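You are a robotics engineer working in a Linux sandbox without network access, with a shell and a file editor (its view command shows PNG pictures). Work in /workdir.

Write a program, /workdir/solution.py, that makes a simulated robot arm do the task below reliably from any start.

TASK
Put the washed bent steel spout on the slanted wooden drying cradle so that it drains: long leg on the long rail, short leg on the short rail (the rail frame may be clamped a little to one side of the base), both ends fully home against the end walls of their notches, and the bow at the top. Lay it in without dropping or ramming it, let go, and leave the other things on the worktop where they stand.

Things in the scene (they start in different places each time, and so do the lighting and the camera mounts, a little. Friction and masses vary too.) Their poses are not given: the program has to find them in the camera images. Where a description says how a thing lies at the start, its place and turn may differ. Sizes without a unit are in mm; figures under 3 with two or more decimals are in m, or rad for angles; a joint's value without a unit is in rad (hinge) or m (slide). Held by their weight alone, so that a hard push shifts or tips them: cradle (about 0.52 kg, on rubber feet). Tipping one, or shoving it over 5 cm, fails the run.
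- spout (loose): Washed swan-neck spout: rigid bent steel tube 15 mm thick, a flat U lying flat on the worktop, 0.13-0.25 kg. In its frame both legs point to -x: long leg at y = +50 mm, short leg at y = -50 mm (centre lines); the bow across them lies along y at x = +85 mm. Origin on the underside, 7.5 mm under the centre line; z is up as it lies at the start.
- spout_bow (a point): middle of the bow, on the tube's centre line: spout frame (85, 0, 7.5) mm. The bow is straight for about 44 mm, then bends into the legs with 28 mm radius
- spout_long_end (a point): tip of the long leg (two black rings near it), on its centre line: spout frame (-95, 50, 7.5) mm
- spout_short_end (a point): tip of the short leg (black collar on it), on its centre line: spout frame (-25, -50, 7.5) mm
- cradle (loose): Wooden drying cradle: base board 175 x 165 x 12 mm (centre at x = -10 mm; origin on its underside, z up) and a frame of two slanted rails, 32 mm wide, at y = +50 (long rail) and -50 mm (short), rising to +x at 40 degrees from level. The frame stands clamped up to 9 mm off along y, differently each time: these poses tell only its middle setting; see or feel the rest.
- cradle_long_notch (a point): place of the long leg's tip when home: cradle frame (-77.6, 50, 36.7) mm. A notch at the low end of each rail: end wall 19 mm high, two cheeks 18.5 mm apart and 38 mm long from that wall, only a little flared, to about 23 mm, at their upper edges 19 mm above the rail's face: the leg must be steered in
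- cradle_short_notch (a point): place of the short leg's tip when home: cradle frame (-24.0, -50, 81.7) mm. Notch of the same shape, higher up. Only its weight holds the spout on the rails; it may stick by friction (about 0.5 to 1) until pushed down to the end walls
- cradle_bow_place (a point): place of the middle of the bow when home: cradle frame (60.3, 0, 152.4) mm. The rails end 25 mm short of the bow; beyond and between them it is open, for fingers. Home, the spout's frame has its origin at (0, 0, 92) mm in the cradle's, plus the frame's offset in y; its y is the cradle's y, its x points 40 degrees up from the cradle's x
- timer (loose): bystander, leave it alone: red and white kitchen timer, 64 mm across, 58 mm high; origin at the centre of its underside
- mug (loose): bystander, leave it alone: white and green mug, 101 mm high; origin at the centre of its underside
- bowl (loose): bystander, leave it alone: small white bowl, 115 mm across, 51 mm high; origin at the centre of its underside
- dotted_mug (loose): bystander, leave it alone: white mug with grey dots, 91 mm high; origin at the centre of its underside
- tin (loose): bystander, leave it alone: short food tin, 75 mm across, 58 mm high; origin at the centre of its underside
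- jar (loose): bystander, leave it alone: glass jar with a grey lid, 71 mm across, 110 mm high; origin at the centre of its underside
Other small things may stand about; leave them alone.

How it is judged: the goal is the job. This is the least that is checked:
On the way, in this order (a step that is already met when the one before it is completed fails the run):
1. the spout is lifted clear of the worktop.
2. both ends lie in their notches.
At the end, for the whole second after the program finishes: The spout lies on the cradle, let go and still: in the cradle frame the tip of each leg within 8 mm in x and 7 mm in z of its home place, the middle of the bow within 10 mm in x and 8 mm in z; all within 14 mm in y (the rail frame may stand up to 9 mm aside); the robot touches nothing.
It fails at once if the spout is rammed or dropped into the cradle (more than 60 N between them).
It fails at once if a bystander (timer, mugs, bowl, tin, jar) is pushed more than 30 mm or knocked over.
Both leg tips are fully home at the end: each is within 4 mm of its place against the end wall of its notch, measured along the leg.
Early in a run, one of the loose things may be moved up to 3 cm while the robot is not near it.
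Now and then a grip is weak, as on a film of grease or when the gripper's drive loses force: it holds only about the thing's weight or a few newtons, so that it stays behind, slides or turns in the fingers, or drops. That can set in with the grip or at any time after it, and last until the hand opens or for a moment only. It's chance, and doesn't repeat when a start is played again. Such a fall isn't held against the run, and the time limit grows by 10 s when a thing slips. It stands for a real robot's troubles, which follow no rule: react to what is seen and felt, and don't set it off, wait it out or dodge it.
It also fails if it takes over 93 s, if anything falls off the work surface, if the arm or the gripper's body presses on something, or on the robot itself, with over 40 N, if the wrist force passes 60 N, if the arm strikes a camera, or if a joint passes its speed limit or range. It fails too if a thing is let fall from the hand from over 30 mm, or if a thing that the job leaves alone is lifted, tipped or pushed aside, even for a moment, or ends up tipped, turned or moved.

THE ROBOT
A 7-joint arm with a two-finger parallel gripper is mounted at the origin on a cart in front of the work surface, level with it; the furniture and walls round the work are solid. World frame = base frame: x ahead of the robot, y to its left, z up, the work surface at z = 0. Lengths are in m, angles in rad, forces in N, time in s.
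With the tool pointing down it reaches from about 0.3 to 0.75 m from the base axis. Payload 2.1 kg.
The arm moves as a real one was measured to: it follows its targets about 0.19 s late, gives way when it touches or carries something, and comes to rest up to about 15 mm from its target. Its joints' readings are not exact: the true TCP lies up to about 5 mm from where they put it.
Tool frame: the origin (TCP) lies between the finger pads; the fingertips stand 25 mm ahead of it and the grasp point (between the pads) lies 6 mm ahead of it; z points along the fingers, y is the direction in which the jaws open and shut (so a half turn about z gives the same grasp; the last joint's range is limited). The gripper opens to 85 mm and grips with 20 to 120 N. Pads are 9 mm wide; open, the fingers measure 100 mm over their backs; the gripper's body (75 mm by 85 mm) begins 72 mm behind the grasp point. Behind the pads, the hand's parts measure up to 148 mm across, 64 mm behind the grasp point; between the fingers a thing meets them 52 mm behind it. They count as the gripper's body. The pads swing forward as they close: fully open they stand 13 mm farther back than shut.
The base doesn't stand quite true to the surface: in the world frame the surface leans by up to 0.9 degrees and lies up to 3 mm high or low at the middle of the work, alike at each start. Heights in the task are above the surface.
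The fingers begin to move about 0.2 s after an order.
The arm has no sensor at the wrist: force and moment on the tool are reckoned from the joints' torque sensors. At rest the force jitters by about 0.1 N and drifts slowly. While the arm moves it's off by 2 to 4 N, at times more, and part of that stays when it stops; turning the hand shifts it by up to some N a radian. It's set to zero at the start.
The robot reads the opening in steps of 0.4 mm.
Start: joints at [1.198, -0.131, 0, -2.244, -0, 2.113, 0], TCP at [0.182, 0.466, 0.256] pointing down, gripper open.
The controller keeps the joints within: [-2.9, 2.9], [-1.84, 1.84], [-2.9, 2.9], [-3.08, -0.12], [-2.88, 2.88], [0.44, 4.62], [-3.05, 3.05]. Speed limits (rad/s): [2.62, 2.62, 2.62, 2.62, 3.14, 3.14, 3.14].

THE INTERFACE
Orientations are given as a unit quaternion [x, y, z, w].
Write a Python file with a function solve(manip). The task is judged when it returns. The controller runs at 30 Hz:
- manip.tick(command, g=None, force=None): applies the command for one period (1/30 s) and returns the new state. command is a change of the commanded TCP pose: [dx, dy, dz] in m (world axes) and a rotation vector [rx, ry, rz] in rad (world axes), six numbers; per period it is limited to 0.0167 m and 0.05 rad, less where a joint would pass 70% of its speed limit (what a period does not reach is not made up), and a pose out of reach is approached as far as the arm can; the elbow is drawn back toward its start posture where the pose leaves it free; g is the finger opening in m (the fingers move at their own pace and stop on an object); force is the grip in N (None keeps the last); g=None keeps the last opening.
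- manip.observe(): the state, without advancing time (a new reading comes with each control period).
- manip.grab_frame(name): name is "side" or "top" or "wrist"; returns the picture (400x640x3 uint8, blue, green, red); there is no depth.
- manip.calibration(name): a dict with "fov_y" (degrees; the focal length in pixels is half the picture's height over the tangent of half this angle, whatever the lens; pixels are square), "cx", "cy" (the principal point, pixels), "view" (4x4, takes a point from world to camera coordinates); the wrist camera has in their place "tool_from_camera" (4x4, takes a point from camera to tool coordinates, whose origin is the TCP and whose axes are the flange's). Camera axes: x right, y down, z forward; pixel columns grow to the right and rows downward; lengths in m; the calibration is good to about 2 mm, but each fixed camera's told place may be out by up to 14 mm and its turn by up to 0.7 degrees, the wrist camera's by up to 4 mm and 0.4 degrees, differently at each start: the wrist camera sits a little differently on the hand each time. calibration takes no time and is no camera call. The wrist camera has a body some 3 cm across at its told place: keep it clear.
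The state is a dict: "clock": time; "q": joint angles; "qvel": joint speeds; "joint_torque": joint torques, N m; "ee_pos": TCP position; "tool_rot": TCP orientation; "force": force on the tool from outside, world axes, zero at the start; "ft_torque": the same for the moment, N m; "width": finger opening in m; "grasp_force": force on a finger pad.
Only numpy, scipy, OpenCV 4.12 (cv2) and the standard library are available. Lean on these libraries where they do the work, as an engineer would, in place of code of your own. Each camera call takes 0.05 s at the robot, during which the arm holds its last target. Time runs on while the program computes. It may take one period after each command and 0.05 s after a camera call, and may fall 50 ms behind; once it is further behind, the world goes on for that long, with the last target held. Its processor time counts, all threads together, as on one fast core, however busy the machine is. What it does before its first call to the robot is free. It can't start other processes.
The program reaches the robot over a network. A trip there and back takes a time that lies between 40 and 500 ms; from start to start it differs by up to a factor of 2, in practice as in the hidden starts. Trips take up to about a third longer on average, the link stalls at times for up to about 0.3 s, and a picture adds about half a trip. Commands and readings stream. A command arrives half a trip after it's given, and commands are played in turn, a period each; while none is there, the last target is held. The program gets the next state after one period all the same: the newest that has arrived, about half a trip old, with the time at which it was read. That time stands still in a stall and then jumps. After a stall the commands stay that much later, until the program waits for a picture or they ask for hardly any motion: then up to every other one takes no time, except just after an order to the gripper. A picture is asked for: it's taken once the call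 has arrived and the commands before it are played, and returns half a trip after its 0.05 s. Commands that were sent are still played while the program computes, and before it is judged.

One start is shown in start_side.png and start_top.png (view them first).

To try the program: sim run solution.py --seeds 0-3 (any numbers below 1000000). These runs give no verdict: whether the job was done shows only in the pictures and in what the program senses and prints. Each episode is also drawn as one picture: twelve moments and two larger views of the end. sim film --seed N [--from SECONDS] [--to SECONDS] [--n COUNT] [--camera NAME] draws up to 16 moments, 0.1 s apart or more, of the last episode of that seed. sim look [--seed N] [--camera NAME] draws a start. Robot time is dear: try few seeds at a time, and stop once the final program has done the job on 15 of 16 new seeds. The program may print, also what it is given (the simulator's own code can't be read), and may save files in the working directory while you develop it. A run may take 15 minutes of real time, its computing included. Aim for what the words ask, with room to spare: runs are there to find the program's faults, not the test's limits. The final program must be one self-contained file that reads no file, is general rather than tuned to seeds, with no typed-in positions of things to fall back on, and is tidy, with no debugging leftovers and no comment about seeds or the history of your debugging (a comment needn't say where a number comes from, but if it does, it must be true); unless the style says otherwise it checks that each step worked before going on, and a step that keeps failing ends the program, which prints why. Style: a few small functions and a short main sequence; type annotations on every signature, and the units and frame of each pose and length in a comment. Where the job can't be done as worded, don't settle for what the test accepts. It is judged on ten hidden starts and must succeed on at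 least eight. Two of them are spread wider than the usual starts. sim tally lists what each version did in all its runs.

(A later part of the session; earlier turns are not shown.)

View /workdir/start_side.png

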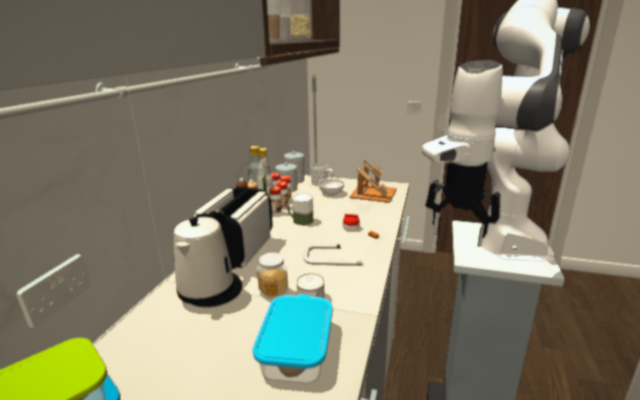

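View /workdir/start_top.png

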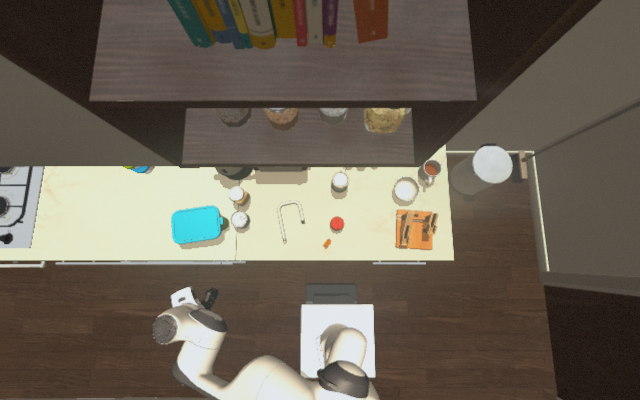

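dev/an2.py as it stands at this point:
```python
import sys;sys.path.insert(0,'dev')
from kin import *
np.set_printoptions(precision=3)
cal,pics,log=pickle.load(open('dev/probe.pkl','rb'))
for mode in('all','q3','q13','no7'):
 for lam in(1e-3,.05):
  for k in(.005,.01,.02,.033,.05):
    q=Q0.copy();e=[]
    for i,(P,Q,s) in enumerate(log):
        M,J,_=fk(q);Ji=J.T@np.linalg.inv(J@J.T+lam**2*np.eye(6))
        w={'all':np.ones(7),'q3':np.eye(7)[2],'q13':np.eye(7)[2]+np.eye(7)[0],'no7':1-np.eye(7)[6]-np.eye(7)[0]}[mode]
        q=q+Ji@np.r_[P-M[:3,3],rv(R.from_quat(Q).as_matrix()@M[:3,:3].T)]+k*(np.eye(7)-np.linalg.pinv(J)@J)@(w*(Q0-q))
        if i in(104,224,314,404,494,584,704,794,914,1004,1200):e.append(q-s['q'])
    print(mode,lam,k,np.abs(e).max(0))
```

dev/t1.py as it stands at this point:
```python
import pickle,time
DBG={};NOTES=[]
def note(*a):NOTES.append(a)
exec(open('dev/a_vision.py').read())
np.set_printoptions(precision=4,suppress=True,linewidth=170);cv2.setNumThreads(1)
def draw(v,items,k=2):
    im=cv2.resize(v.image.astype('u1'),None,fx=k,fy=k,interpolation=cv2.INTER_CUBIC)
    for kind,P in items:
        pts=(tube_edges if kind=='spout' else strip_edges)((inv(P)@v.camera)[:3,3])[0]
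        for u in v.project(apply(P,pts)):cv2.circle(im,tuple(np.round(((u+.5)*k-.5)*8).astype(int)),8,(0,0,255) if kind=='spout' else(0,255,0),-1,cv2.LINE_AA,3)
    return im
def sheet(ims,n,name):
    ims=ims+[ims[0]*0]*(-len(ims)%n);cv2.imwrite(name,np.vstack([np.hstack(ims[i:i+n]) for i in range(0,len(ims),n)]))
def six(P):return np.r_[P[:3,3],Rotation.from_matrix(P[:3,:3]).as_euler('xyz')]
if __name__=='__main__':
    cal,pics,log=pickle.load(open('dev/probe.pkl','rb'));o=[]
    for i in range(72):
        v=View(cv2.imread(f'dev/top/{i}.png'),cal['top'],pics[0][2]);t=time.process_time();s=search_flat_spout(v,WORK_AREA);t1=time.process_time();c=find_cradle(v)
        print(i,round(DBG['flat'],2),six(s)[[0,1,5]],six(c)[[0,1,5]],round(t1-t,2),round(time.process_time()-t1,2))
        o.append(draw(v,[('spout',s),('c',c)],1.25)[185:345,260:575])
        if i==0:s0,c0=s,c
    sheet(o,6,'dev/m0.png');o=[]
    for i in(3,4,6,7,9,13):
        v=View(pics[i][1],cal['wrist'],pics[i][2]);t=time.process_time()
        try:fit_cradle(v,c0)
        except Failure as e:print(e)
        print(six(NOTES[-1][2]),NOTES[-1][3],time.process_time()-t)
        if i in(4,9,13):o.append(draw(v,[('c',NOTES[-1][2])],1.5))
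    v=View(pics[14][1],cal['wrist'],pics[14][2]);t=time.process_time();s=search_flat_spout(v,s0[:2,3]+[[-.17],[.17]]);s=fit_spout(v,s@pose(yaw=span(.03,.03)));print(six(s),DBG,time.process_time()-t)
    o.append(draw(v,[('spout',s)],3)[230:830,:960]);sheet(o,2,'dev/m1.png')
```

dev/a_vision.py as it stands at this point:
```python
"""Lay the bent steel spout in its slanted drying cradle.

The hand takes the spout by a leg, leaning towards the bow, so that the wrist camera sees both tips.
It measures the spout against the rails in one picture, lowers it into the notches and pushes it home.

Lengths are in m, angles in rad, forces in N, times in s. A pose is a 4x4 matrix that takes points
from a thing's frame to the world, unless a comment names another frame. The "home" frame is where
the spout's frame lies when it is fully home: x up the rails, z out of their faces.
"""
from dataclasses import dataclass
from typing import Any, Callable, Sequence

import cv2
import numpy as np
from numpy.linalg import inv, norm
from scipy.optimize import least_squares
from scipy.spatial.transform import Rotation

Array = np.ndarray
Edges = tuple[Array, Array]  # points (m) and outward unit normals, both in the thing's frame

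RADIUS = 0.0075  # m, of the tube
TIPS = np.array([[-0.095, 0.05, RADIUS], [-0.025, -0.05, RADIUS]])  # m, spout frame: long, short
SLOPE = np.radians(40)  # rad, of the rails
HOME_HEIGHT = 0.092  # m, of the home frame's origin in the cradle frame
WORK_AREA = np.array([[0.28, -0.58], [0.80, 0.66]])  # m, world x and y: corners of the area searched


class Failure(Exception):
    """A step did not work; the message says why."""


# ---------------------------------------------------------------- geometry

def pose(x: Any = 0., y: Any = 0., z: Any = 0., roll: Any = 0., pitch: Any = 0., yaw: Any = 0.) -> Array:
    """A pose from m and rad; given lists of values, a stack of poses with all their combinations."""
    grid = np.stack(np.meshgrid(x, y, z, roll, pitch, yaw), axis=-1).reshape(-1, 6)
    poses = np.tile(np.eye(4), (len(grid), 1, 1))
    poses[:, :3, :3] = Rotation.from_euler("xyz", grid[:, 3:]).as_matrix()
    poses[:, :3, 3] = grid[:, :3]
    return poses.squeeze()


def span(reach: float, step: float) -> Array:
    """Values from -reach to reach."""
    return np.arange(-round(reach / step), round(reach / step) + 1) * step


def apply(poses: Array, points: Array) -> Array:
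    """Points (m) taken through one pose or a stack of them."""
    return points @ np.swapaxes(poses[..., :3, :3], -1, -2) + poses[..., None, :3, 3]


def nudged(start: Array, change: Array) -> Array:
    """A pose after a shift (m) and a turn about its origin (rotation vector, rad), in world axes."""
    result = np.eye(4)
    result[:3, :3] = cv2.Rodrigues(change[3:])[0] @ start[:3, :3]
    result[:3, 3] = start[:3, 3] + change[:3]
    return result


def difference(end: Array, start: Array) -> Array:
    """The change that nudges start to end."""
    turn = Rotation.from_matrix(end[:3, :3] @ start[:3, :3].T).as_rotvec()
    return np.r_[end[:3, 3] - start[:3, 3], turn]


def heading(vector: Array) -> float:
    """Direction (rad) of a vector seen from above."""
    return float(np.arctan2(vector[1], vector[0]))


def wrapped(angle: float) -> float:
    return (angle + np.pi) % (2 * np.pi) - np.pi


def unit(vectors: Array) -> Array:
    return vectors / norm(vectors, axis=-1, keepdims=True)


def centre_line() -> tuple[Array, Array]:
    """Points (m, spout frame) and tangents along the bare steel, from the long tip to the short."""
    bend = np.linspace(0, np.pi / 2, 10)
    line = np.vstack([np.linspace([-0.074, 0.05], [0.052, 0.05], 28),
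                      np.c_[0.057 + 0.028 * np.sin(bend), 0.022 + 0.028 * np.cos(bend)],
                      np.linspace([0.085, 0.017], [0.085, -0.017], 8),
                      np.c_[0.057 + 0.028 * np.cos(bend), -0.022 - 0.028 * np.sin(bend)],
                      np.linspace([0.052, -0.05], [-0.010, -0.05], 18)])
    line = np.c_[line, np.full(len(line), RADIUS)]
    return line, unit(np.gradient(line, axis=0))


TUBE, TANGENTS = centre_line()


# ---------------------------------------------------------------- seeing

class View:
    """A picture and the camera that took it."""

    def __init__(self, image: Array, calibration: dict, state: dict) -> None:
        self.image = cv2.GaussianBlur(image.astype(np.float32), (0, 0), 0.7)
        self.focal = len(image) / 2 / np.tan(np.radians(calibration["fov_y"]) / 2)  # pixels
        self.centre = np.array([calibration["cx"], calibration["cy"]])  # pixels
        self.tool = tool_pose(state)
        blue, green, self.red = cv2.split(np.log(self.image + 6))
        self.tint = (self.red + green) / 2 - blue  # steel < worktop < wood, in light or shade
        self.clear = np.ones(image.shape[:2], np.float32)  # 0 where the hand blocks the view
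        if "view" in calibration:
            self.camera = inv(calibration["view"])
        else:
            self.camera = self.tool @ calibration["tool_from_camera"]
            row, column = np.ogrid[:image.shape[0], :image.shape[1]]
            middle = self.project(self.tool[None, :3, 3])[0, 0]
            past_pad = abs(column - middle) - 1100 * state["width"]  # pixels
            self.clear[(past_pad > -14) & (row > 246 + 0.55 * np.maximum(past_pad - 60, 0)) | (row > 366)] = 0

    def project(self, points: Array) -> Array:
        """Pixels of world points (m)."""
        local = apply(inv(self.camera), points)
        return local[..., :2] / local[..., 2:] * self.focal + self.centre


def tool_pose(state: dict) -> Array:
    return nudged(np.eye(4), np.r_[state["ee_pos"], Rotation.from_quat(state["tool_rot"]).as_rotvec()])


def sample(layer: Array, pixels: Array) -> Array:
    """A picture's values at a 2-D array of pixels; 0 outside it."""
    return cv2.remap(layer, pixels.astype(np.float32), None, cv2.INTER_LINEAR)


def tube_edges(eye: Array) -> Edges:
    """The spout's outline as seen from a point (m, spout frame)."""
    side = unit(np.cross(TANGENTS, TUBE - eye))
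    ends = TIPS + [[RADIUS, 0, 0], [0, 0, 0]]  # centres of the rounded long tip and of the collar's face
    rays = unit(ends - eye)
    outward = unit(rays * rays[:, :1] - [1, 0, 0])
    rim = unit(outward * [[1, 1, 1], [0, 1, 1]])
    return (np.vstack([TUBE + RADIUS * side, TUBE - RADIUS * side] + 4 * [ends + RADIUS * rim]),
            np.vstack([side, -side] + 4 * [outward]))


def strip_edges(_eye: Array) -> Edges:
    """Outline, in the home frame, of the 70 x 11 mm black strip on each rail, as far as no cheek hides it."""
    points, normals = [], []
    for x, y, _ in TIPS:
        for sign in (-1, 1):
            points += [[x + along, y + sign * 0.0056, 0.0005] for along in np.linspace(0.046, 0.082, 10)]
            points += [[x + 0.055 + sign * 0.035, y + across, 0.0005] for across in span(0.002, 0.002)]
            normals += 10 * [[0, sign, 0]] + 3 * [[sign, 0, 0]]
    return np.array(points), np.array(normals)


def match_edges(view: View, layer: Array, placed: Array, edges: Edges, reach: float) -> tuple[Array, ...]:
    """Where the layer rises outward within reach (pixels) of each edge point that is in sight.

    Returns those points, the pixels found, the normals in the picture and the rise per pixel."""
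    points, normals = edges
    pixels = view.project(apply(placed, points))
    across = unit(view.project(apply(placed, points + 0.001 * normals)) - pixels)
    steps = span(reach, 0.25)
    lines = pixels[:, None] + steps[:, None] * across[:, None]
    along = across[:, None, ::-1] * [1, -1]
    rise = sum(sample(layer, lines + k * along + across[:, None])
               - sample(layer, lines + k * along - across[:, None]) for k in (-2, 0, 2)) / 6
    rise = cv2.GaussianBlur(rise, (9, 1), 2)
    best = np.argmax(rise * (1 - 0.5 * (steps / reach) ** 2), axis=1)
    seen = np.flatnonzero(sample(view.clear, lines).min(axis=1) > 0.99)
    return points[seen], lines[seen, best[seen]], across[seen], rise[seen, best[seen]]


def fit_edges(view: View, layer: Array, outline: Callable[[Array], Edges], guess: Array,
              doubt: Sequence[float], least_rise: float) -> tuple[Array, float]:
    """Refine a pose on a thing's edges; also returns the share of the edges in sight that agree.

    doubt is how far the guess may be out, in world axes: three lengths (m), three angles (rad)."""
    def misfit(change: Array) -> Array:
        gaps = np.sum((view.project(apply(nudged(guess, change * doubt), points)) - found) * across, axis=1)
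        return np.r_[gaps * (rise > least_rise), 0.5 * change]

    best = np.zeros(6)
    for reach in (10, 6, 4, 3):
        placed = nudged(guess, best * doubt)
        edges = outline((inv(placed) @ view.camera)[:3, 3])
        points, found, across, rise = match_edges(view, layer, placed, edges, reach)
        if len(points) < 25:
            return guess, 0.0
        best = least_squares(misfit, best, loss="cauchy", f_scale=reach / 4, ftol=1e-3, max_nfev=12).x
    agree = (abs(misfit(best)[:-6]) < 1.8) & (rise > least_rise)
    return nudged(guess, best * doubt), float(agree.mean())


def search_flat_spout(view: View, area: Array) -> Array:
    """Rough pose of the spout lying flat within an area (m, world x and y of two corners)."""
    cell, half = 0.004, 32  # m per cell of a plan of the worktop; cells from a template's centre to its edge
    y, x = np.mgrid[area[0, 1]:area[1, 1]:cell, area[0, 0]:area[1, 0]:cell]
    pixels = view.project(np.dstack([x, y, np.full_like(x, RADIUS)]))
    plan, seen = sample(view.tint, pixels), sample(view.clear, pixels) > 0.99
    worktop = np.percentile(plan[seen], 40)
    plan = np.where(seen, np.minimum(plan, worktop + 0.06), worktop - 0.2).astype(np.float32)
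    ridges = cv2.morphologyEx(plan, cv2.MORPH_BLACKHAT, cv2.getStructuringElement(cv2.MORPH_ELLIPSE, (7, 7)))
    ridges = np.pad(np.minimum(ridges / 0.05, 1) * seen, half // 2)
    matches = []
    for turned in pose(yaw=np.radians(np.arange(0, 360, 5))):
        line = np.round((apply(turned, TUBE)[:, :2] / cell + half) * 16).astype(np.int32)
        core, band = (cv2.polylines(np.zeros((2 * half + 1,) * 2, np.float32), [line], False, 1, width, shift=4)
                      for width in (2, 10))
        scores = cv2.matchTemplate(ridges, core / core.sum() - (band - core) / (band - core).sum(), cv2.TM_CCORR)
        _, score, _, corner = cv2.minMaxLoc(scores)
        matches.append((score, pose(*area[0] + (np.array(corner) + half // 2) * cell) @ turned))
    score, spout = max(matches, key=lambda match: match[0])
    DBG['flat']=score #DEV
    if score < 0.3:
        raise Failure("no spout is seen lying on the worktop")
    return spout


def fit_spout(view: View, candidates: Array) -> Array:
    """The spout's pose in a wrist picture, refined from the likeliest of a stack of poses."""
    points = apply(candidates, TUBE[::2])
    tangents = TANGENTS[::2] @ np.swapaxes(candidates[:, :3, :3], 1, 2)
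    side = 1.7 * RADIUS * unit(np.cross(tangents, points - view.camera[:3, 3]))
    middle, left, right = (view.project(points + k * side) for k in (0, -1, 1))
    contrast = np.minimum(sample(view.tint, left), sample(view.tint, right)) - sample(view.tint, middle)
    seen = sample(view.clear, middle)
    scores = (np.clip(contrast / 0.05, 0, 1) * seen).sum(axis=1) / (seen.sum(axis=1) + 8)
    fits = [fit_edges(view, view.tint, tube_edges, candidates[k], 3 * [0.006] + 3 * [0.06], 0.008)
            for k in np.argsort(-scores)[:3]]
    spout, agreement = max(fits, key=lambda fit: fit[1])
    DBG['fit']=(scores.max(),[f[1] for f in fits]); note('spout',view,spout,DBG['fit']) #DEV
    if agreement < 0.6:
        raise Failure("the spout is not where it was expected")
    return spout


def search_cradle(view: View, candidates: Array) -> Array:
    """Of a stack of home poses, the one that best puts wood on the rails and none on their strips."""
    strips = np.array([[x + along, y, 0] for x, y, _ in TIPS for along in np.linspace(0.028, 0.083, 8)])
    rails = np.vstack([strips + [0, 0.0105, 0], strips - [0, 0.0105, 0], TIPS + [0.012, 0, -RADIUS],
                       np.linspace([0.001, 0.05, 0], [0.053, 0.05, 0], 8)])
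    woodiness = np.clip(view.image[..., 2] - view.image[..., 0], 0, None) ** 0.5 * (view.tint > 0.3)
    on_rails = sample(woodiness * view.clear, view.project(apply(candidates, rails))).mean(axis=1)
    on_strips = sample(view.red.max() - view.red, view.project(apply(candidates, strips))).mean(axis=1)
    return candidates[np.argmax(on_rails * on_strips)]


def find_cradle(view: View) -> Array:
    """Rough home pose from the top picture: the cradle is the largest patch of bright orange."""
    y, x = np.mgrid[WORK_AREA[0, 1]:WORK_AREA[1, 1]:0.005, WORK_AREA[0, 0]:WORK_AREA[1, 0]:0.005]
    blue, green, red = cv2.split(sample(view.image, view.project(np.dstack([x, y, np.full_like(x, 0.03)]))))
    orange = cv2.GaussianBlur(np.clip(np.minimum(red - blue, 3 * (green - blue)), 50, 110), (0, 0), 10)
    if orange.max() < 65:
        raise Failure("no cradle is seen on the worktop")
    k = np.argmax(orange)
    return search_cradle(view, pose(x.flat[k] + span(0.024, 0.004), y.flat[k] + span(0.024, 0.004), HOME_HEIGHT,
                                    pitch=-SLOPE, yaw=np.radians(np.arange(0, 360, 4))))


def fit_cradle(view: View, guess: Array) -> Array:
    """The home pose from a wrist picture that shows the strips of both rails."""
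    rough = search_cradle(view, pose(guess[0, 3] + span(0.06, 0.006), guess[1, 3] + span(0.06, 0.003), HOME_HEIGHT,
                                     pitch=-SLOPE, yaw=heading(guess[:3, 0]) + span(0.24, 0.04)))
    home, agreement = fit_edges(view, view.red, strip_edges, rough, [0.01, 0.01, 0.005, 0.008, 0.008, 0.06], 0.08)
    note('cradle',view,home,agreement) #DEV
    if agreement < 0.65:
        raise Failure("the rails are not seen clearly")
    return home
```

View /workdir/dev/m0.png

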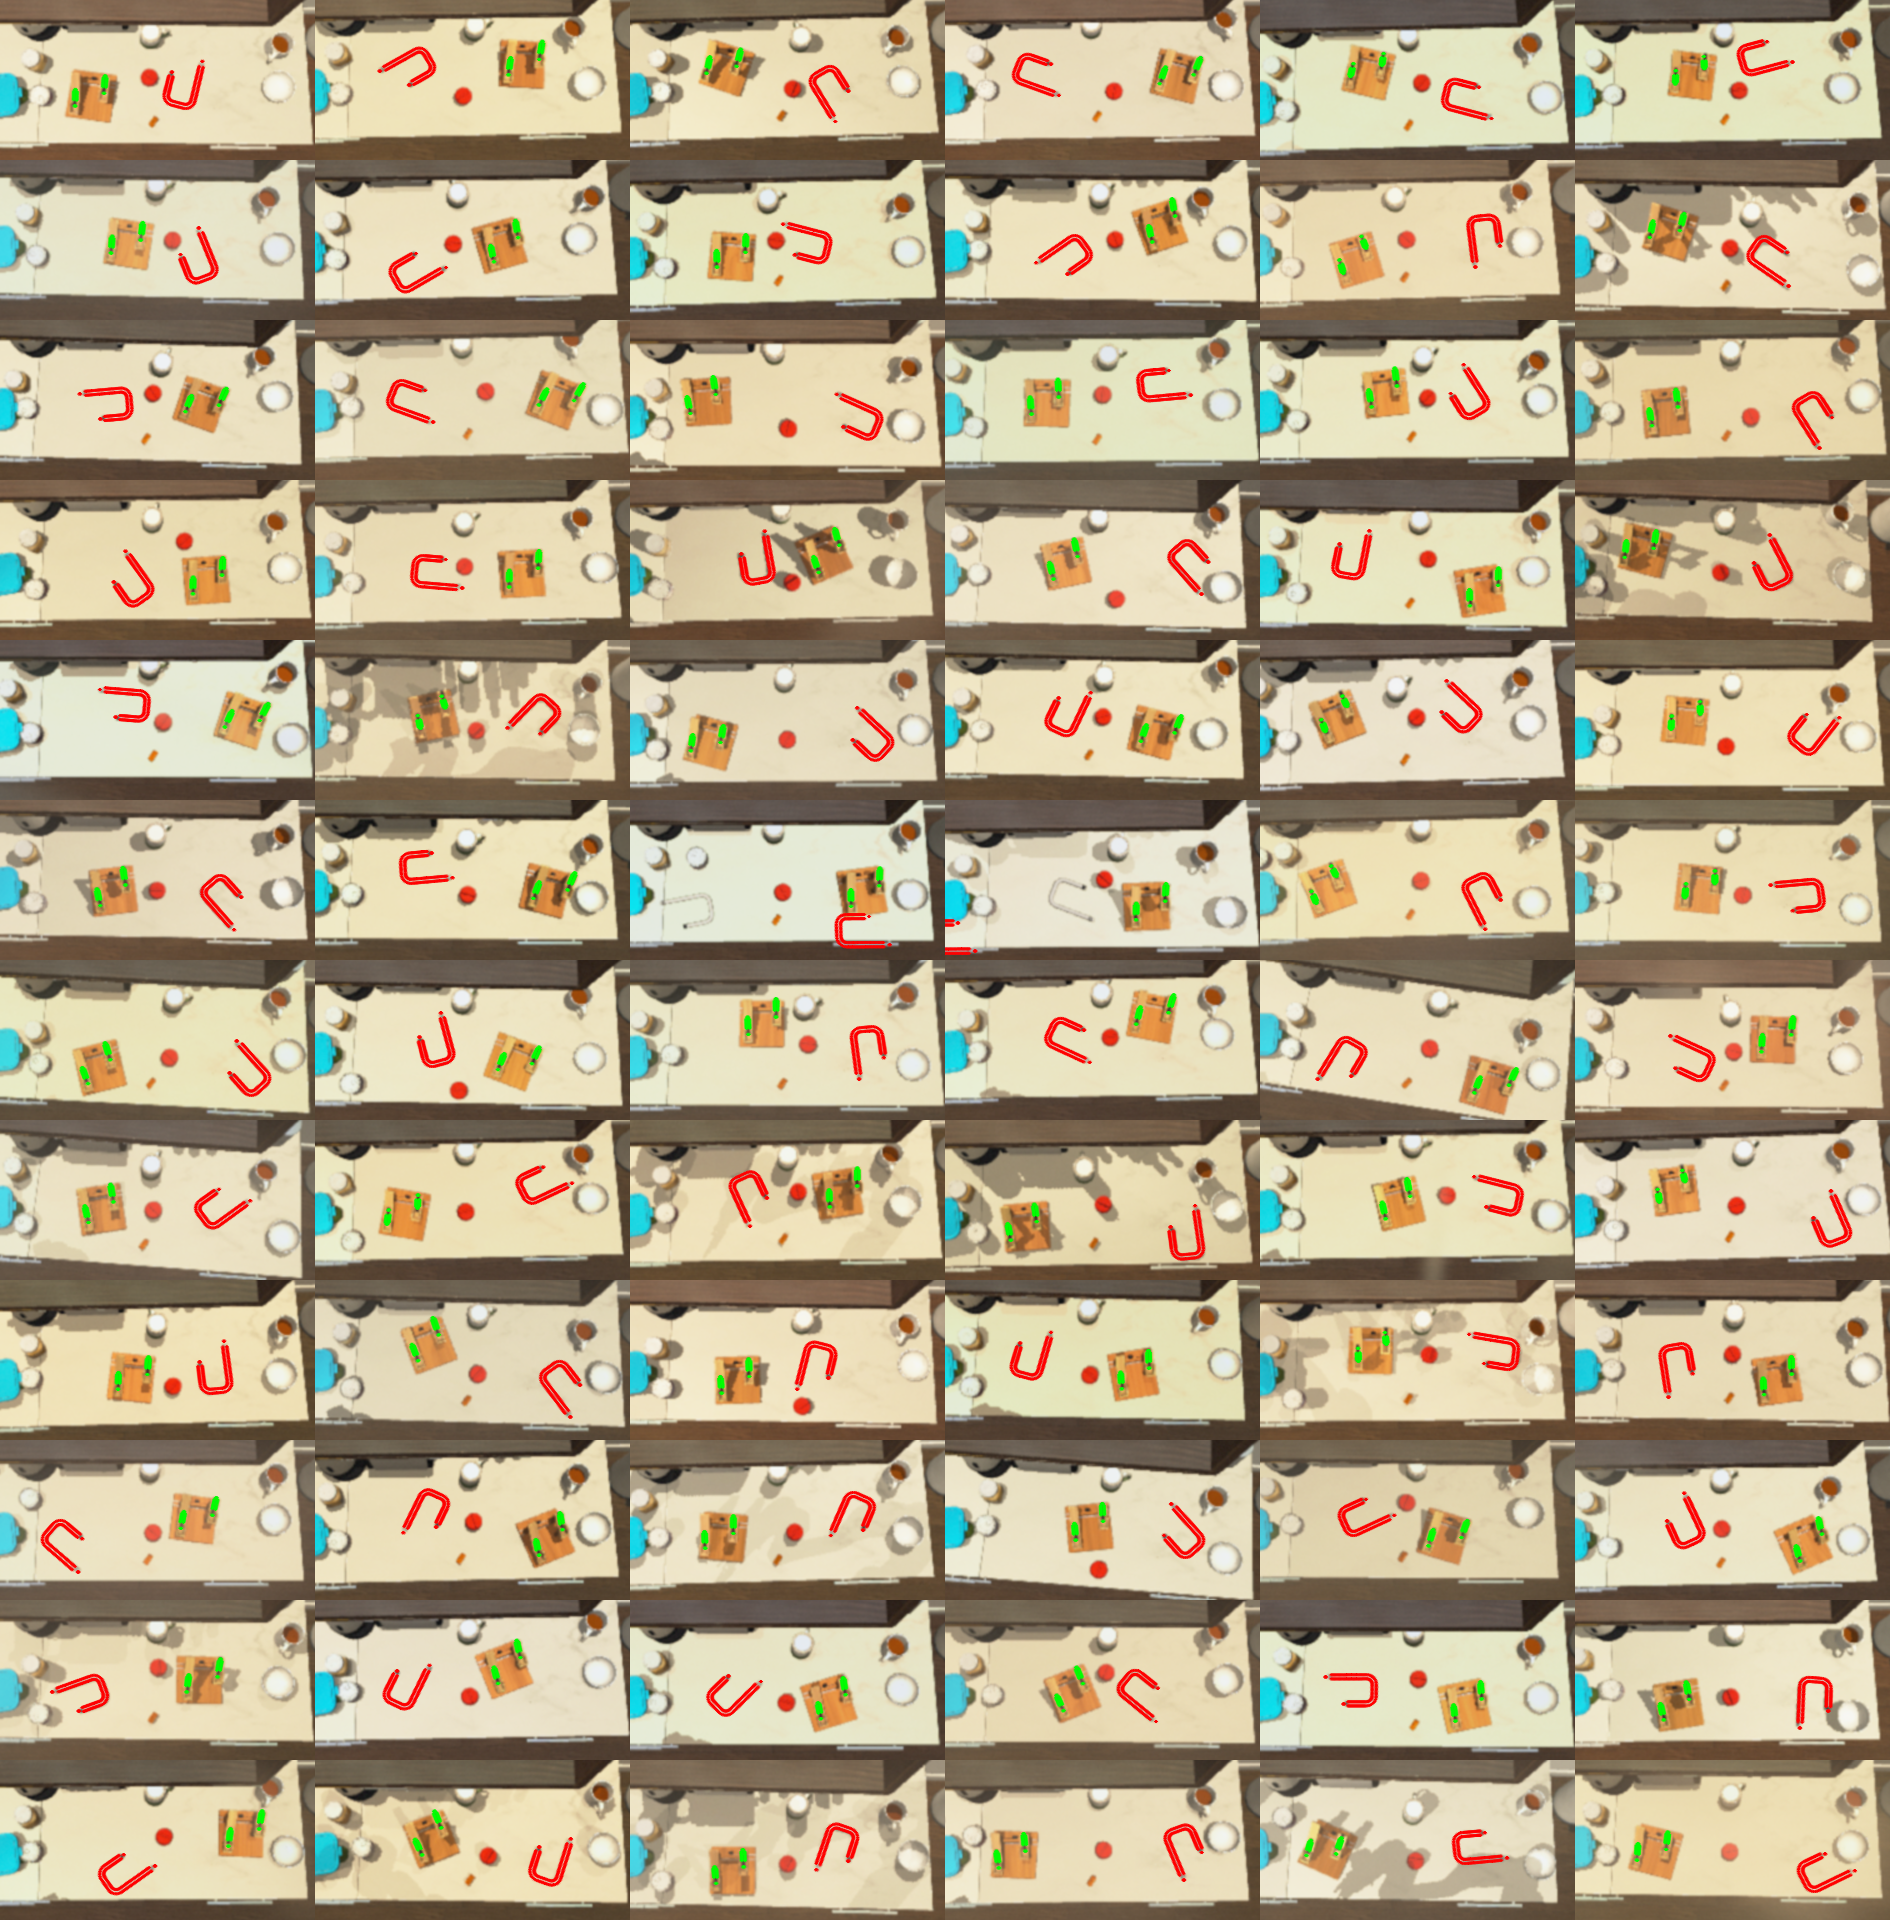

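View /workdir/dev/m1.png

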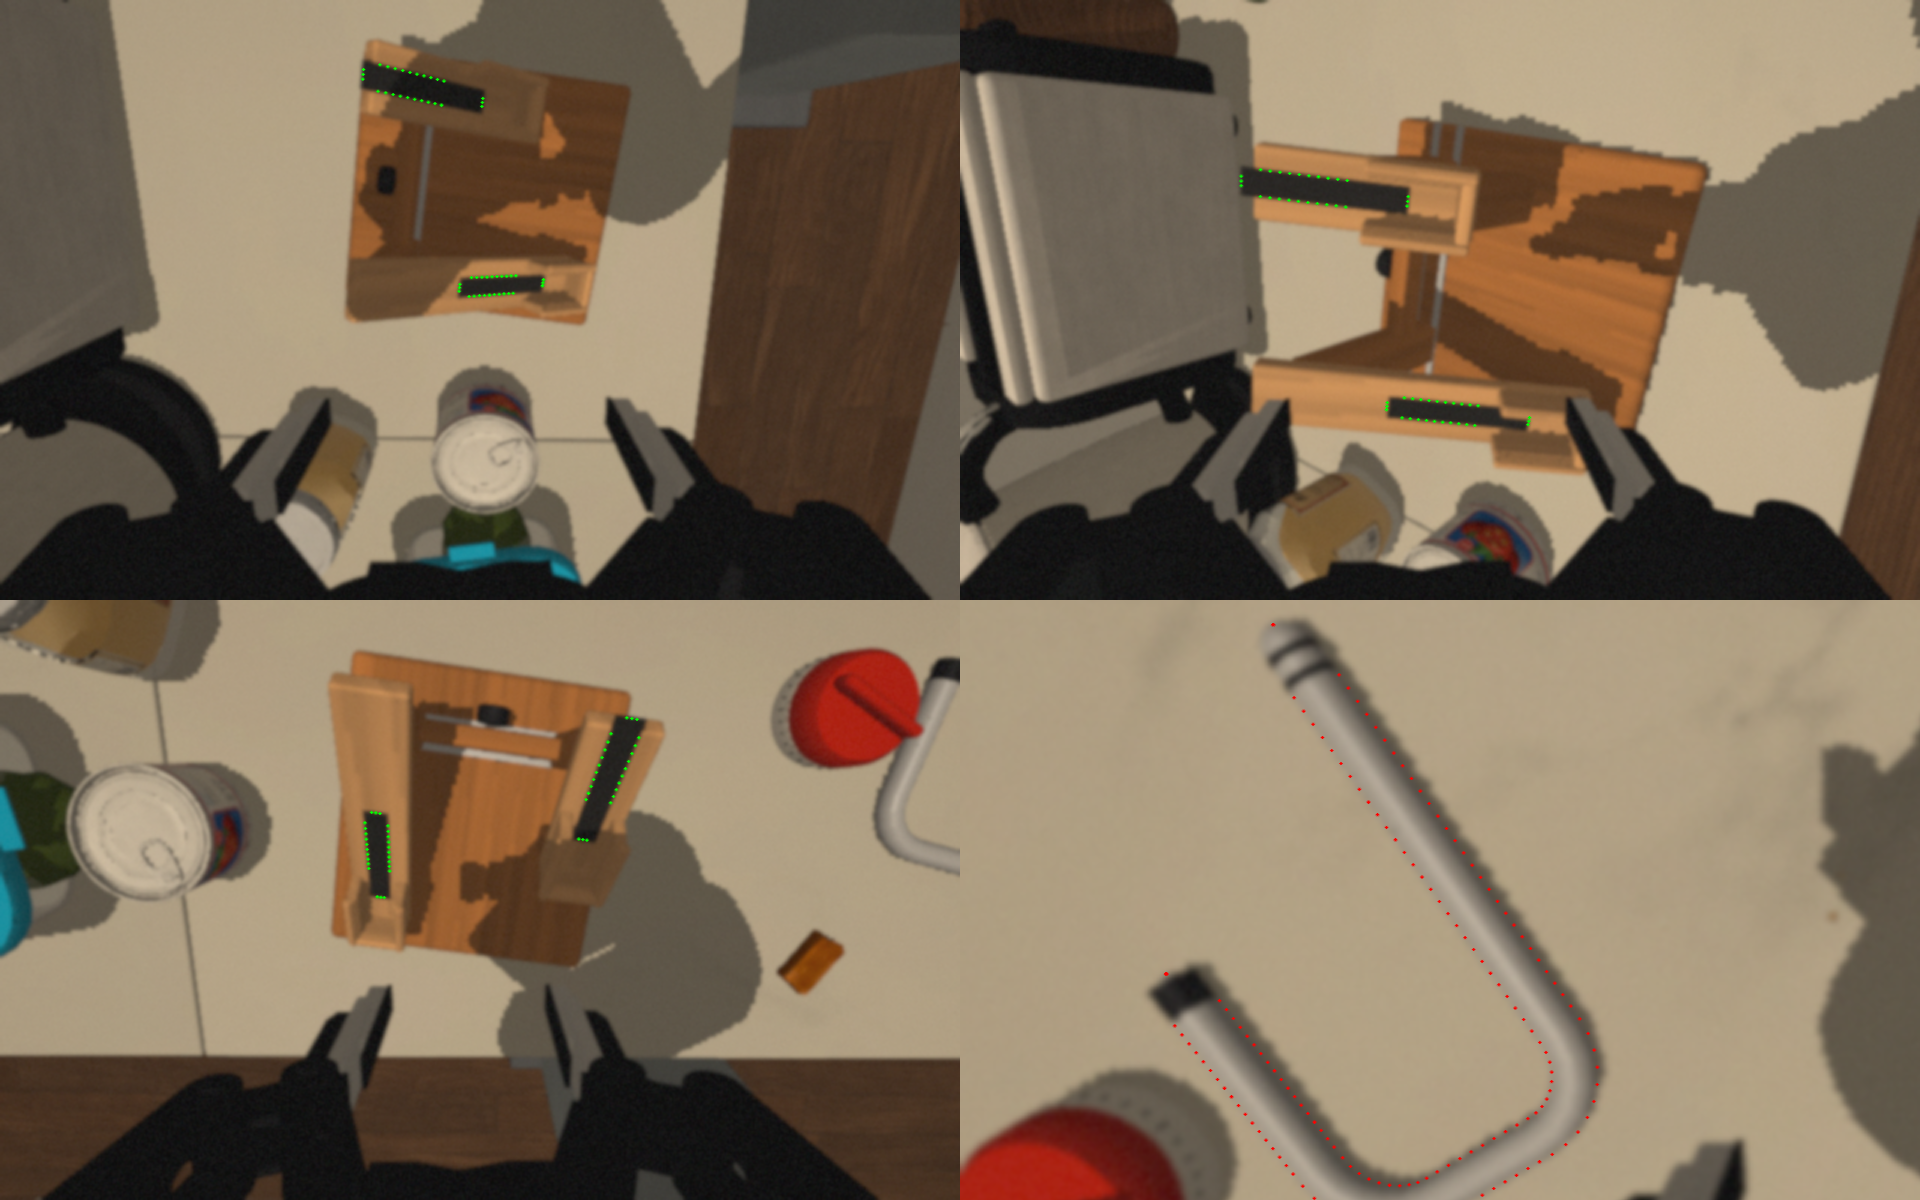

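```bash
cd /workdir; cat > dev/t2.py <<'E'
import sys;sys.path.insert(0,'dev')
from t1 import *
cal,pics,log=pickle.load(open('dev/probe.pkl','rb'))
def line(i,a,b,sg=0):
    v=View(pics[i][1],cal[pics[i][0]],pics[i][2]);P=np.linspace(a,b,60);n=unit((P[-1]-P[0])[::-1]*[1,-1]);st=span(6,.1);L=P[:,None]+st[:,None]*n
    g=abs(sample(v.image[...,1].copy(),L+n)-sample(v.image[...,1].copy(),L-n))**3;F=(L*g[...,None]).sum(1)/g.sum(1)[:,None];o=[]
    ks=span(.1,.005)
    for k in ks:
        x=(F-v.centre)/v.focal;x=x*(1-k*(x**2).sum(1))[:,None]*v.focal;o.append(np.linalg.svd(x-x.mean(0))[1][1]/60**.5)
    print(i,ks[np.argmin(o)],min(o),o[20])
line(13,(5,304),(200,304));line(11,(5,238),(635,237));line(15,(490,5),(454,280));line(3,(371,100),(359,360));line(6,(548,3),(498,320));line(1,(20,267),(450,263))
E
python3 dev/t2.py
cat > dev/t3.py <<'E'
import sys;sys.path.insert(0,'dev')
from t1 import *
cal,pics,log=pickle.load(open('dev/probe.pkl','rb'));D=[]
for i in(3,4,6,7,9,13):
    v=View(pics[i][1],cal['wrist'],pics[i][2]);h=fit_cradle(v,pose(.529,.265,.092,0,-SLOPE,-.14))
    p,f,a,r=match_edges(v,v.image[...,2].copy(),h,strip_edges(0),3);k=r>8;D.append((v,p[k],f[k],a[k]))
f0=v.focal
def res(x):
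    H=pose(*x[:6]);o=[]
    for j,(v,p,f,a) in enumerate(D):
        v.camera=v.tool@cal['wrist']['tool_from_camera']@pose(*x[6:12])@pose(*x[19+3*j:22+3*j]);v.focal=f0*(1+x[12]);q=p.copy()
        q[:,1]+=np.sign(np.round((abs(p[:,1])-.05)/.0056))*np.sign(p[:,1])*x[13]
        for m,(xx,s) in enumerate([(-.075,1),(-.005,1),(-.005,-1)]):q[(abs(p[:,0]-xx)<1e-4)&(p[:,1]*s>0),0]+=x[14+m]
        u=v.project(apply(H,q))-v.centre;u=u*(1+x[17]*((u/f0)**2).sum(1))[:,None]+v.centre
        o.append(((u-f)*a).sum(1))
    return np.r_[np.concatenate(o),x[6:9]/.003*.2,x[9:12]/.004*.2,x[18:]/.0003*.2]
o=least_squares(res,np.r_[six(h),np.zeros(31)],loss='soft_l1',f_scale=.3);print(o.x[:6],o.x[6:12],'f',o.x[12],'geo',o.x[13:17],'k',o.x[17],o.x[19:],o.fun.std())
E
python3 dev/t3.py
```

```text
13 0.05 0.08936400853326194 0.15947736815091515
11 0.02 0.6858425226316613 0.7083609284904077
15 -0.005 0.19110374966308377 0.19395282117425547
3 0.085 0.2786664066552804 0.3118002653713155
6 0.0 0.09912072344408061 0.09912072344408061
1 0.045 1.4261867428040689 1.4831747691154533
[ 0.5247  0.2642  0.0939  0.0039 -0.7113 -0.1252] [-0.0039 -0.0028  0.0029  0.0027  0.0114 -0.0203] f -0.005131749411082604 geo [ 0.0001  0.0006 -0.0002  0.0005] k 0.001284228866315346 [ 0.0005  0.0006  0.0002 -0.0003  0.0009  0.     -0.0001 -0.0016  0.0001 -0.0002  0.0001 -0.0001  0.0002 -0.0014 -0.0002  0.     -0.      0.    ] 0.16566288160352086
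```

```bash
cd /workdir; python3 - <<'E'
s=open('dev/a_vision.py').read()
a=s.index('    plan, seen = sample(view.tint');b=s.index('    matches = []')
s=s[:a]+'''    seen = sample(view.clear, pixels) > 0.99
    disc = cv2.getStructuringElement(cv2.MORPH_ELLIPSE, (7, 7))
    ridges = np.zeros_like(x, np.float32)
    for layer, contrast in ((view.tint, 0.05), (view.red, 0.3)):  # glare washes the tint out, but not the shading
        plan = sample(layer, pixels)
        plan = np.where(seen, np.minimum(plan, np.median(plan[seen]) + contrast), -1)
        ridges += cv2.morphologyEx(plan, cv2.MORPH_BLACKHAT, disc) / contrast
    ridges = np.pad(np.minimum(ridges, 1) * seen, half // 2)
'''+s[b:]
a=s.index('    def misfit(');b=s.index('    return nudged(guess, best * doubt), float')
s=s[:a]+'''    def gaps(change: Array) -> Array:
        return np.sum((view.project(apply(nudged(guess, change * doubt), points)) - found) * across, axis=1)

    def misfit(change: Array) -> Array:
        return np.r_[np.arctan(gaps(change) * 3 / reach) * reach / 3 * (rise > least_rise), change]

    best = np.zeros(6)
    for reach in (10, 6, 4, 3):
        placed = nudged(guess, best * doubt)
        edges = outline((inv(placed) @ view.camera)[:3, 3])
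        points, found, across, rise = match_edges(view, layer, placed, edges, reach)
        if len(points) < 25:
            return guess, 0.0
        best = least_squares(misfit, best, ftol=1e-3, max_nfev=8).x
    agree = (abs(gaps(best)) < 1.8) & (rise > least_rise)
'''+s[b:]
s=s.replace('sign * 0.035,','sign * 0.0345,').replace('''    home, agreement = fit_edges(view, view.red, strip_edges, rough, [0.01, 0.01, 0.005, 0.008, 0.008, 0.06], 0.08)''','''    doubt = [0.01, 0.01, 0.006, 0.01, 0.01, 0.06]
    home, agreement = fit_edges(view, np.exp(view.red), strip_edges, rough, doubt, 5)''')
s=s.replace('yaw=np.radians(np.arange(0, 360, 4))))','yaw=span(1.4, 0.05)))')
open('dev/a_vision.py','w').write(s)
E
python3 dev/t1.py | cut -c1-90 | awk 'NR>72 || $2<0.7 || NR==33 || NR==34'
mkdir -p dev/wr; for s in 7 32 33 38 23 25 70 20 52; do p=$(sim look --seed $s --camera wrist | awk '{print $2}'); mv $p dev/wr/$s.png; done
cd dev; python3 -c "
import cv2,numpy as np
w=[cv2.imread(f'wr/{i}.png') for i in (7,32,33,38,23,25,70,20,52)]
cv2.imwrite('m.png',cv2.resize(np.vstack([np.hstack(w[i:i+3]) for i in range(0,9,3)]),None,fx=.6,fy=.6))"
```

View /workdir/dev/m.png

View /workdir/dev/m0.png

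```text
7 0.64 [0.472  0.232  2.0944] [ 0.57  -0.075  0.25 ] 0.05 0.04
16 0.65 [ 0.6   -0.152 -2.618] [0.611 0.152 0.1  ] 0.05 0.05
20 0.55 [ 0.584   0.148  -2.9671] [ 0.599 -0.104  0.4  ] 0.06 0.04
23 0.61 [ 0.564  -0.108  -2.7053] [ 0.624  0.353 -0.25 ] 0.05 0.04
25 0.65 [ 0.576  -0.2    -0.7854] [0.594 0.176 0.2  ] 0.05 0.04
30 0.64 [ 0.5    -0.22    0.6981] [0.544 0.192 0.15 ] 0.06 0.04
32 0.39 [ 0.532  -0.456   1.9199] [ 0.54  -0.237  0.15 ] 0.05 0.04
33 0.58 [0.508  0.128  1.2217] [ 0.49  -0.134  0.05 ] 0.05 0.04
38 0.59 [ 0.532  -0.272   0.0873] [0.65 0.12 0.  ] 0.07 0.05
44 0.69 [0.588  0.164  0.4363] [ 0.61  -0.164  0.15 ] 0.07 0.05
45 0.69 [ 0.456  -0.276  -3.0543] [0.49  0.308 0.1  ] 0.07 0.05
51 0.68 [0.604  0.292  2.8798] [ 0.532 -0.08   0.15 ] 0.07 0.05
52 0.67 [ 0.608  -0.256  -1.7453] [ 0.621  0.192 -0.05 ] 0.06 0.05
65 0.63 [ 0.492  -0.268  -0.0873] [0.494 0.231 0.15 ] 0.07 0.05
[ 0.5252  0.2639  0.098  -0.0026 -0.6982 -0.1541] 1.0 0.06542862000000049
[ 0.523   0.2663  0.0962  0.001  -0.7016 -0.1526] 1.0 0.0596921100000003
[ 0.5217  0.2679  0.0968 -0.0007 -0.6992 -0.1549] 1.0 0.06070290999999983
[ 0.5236  0.2688  0.0957 -0.0044 -0.6994 -0.1698] 1.0 0.06442309000000002
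[ 0.5212  0.2678  0.0967 -0.0007 -0.7013 -0.1573] 1.0 0.06153651999999887
[ 0.5219  0.2624  0.0972  0.0007 -0.6992 -0.1494] 1.0 0.06474655999999968
[ 0.5736 -0.0588  0.002  -0.0129  0.006   2.8837] {'flat': 0.4967630207538605, 'fit': (np.
```

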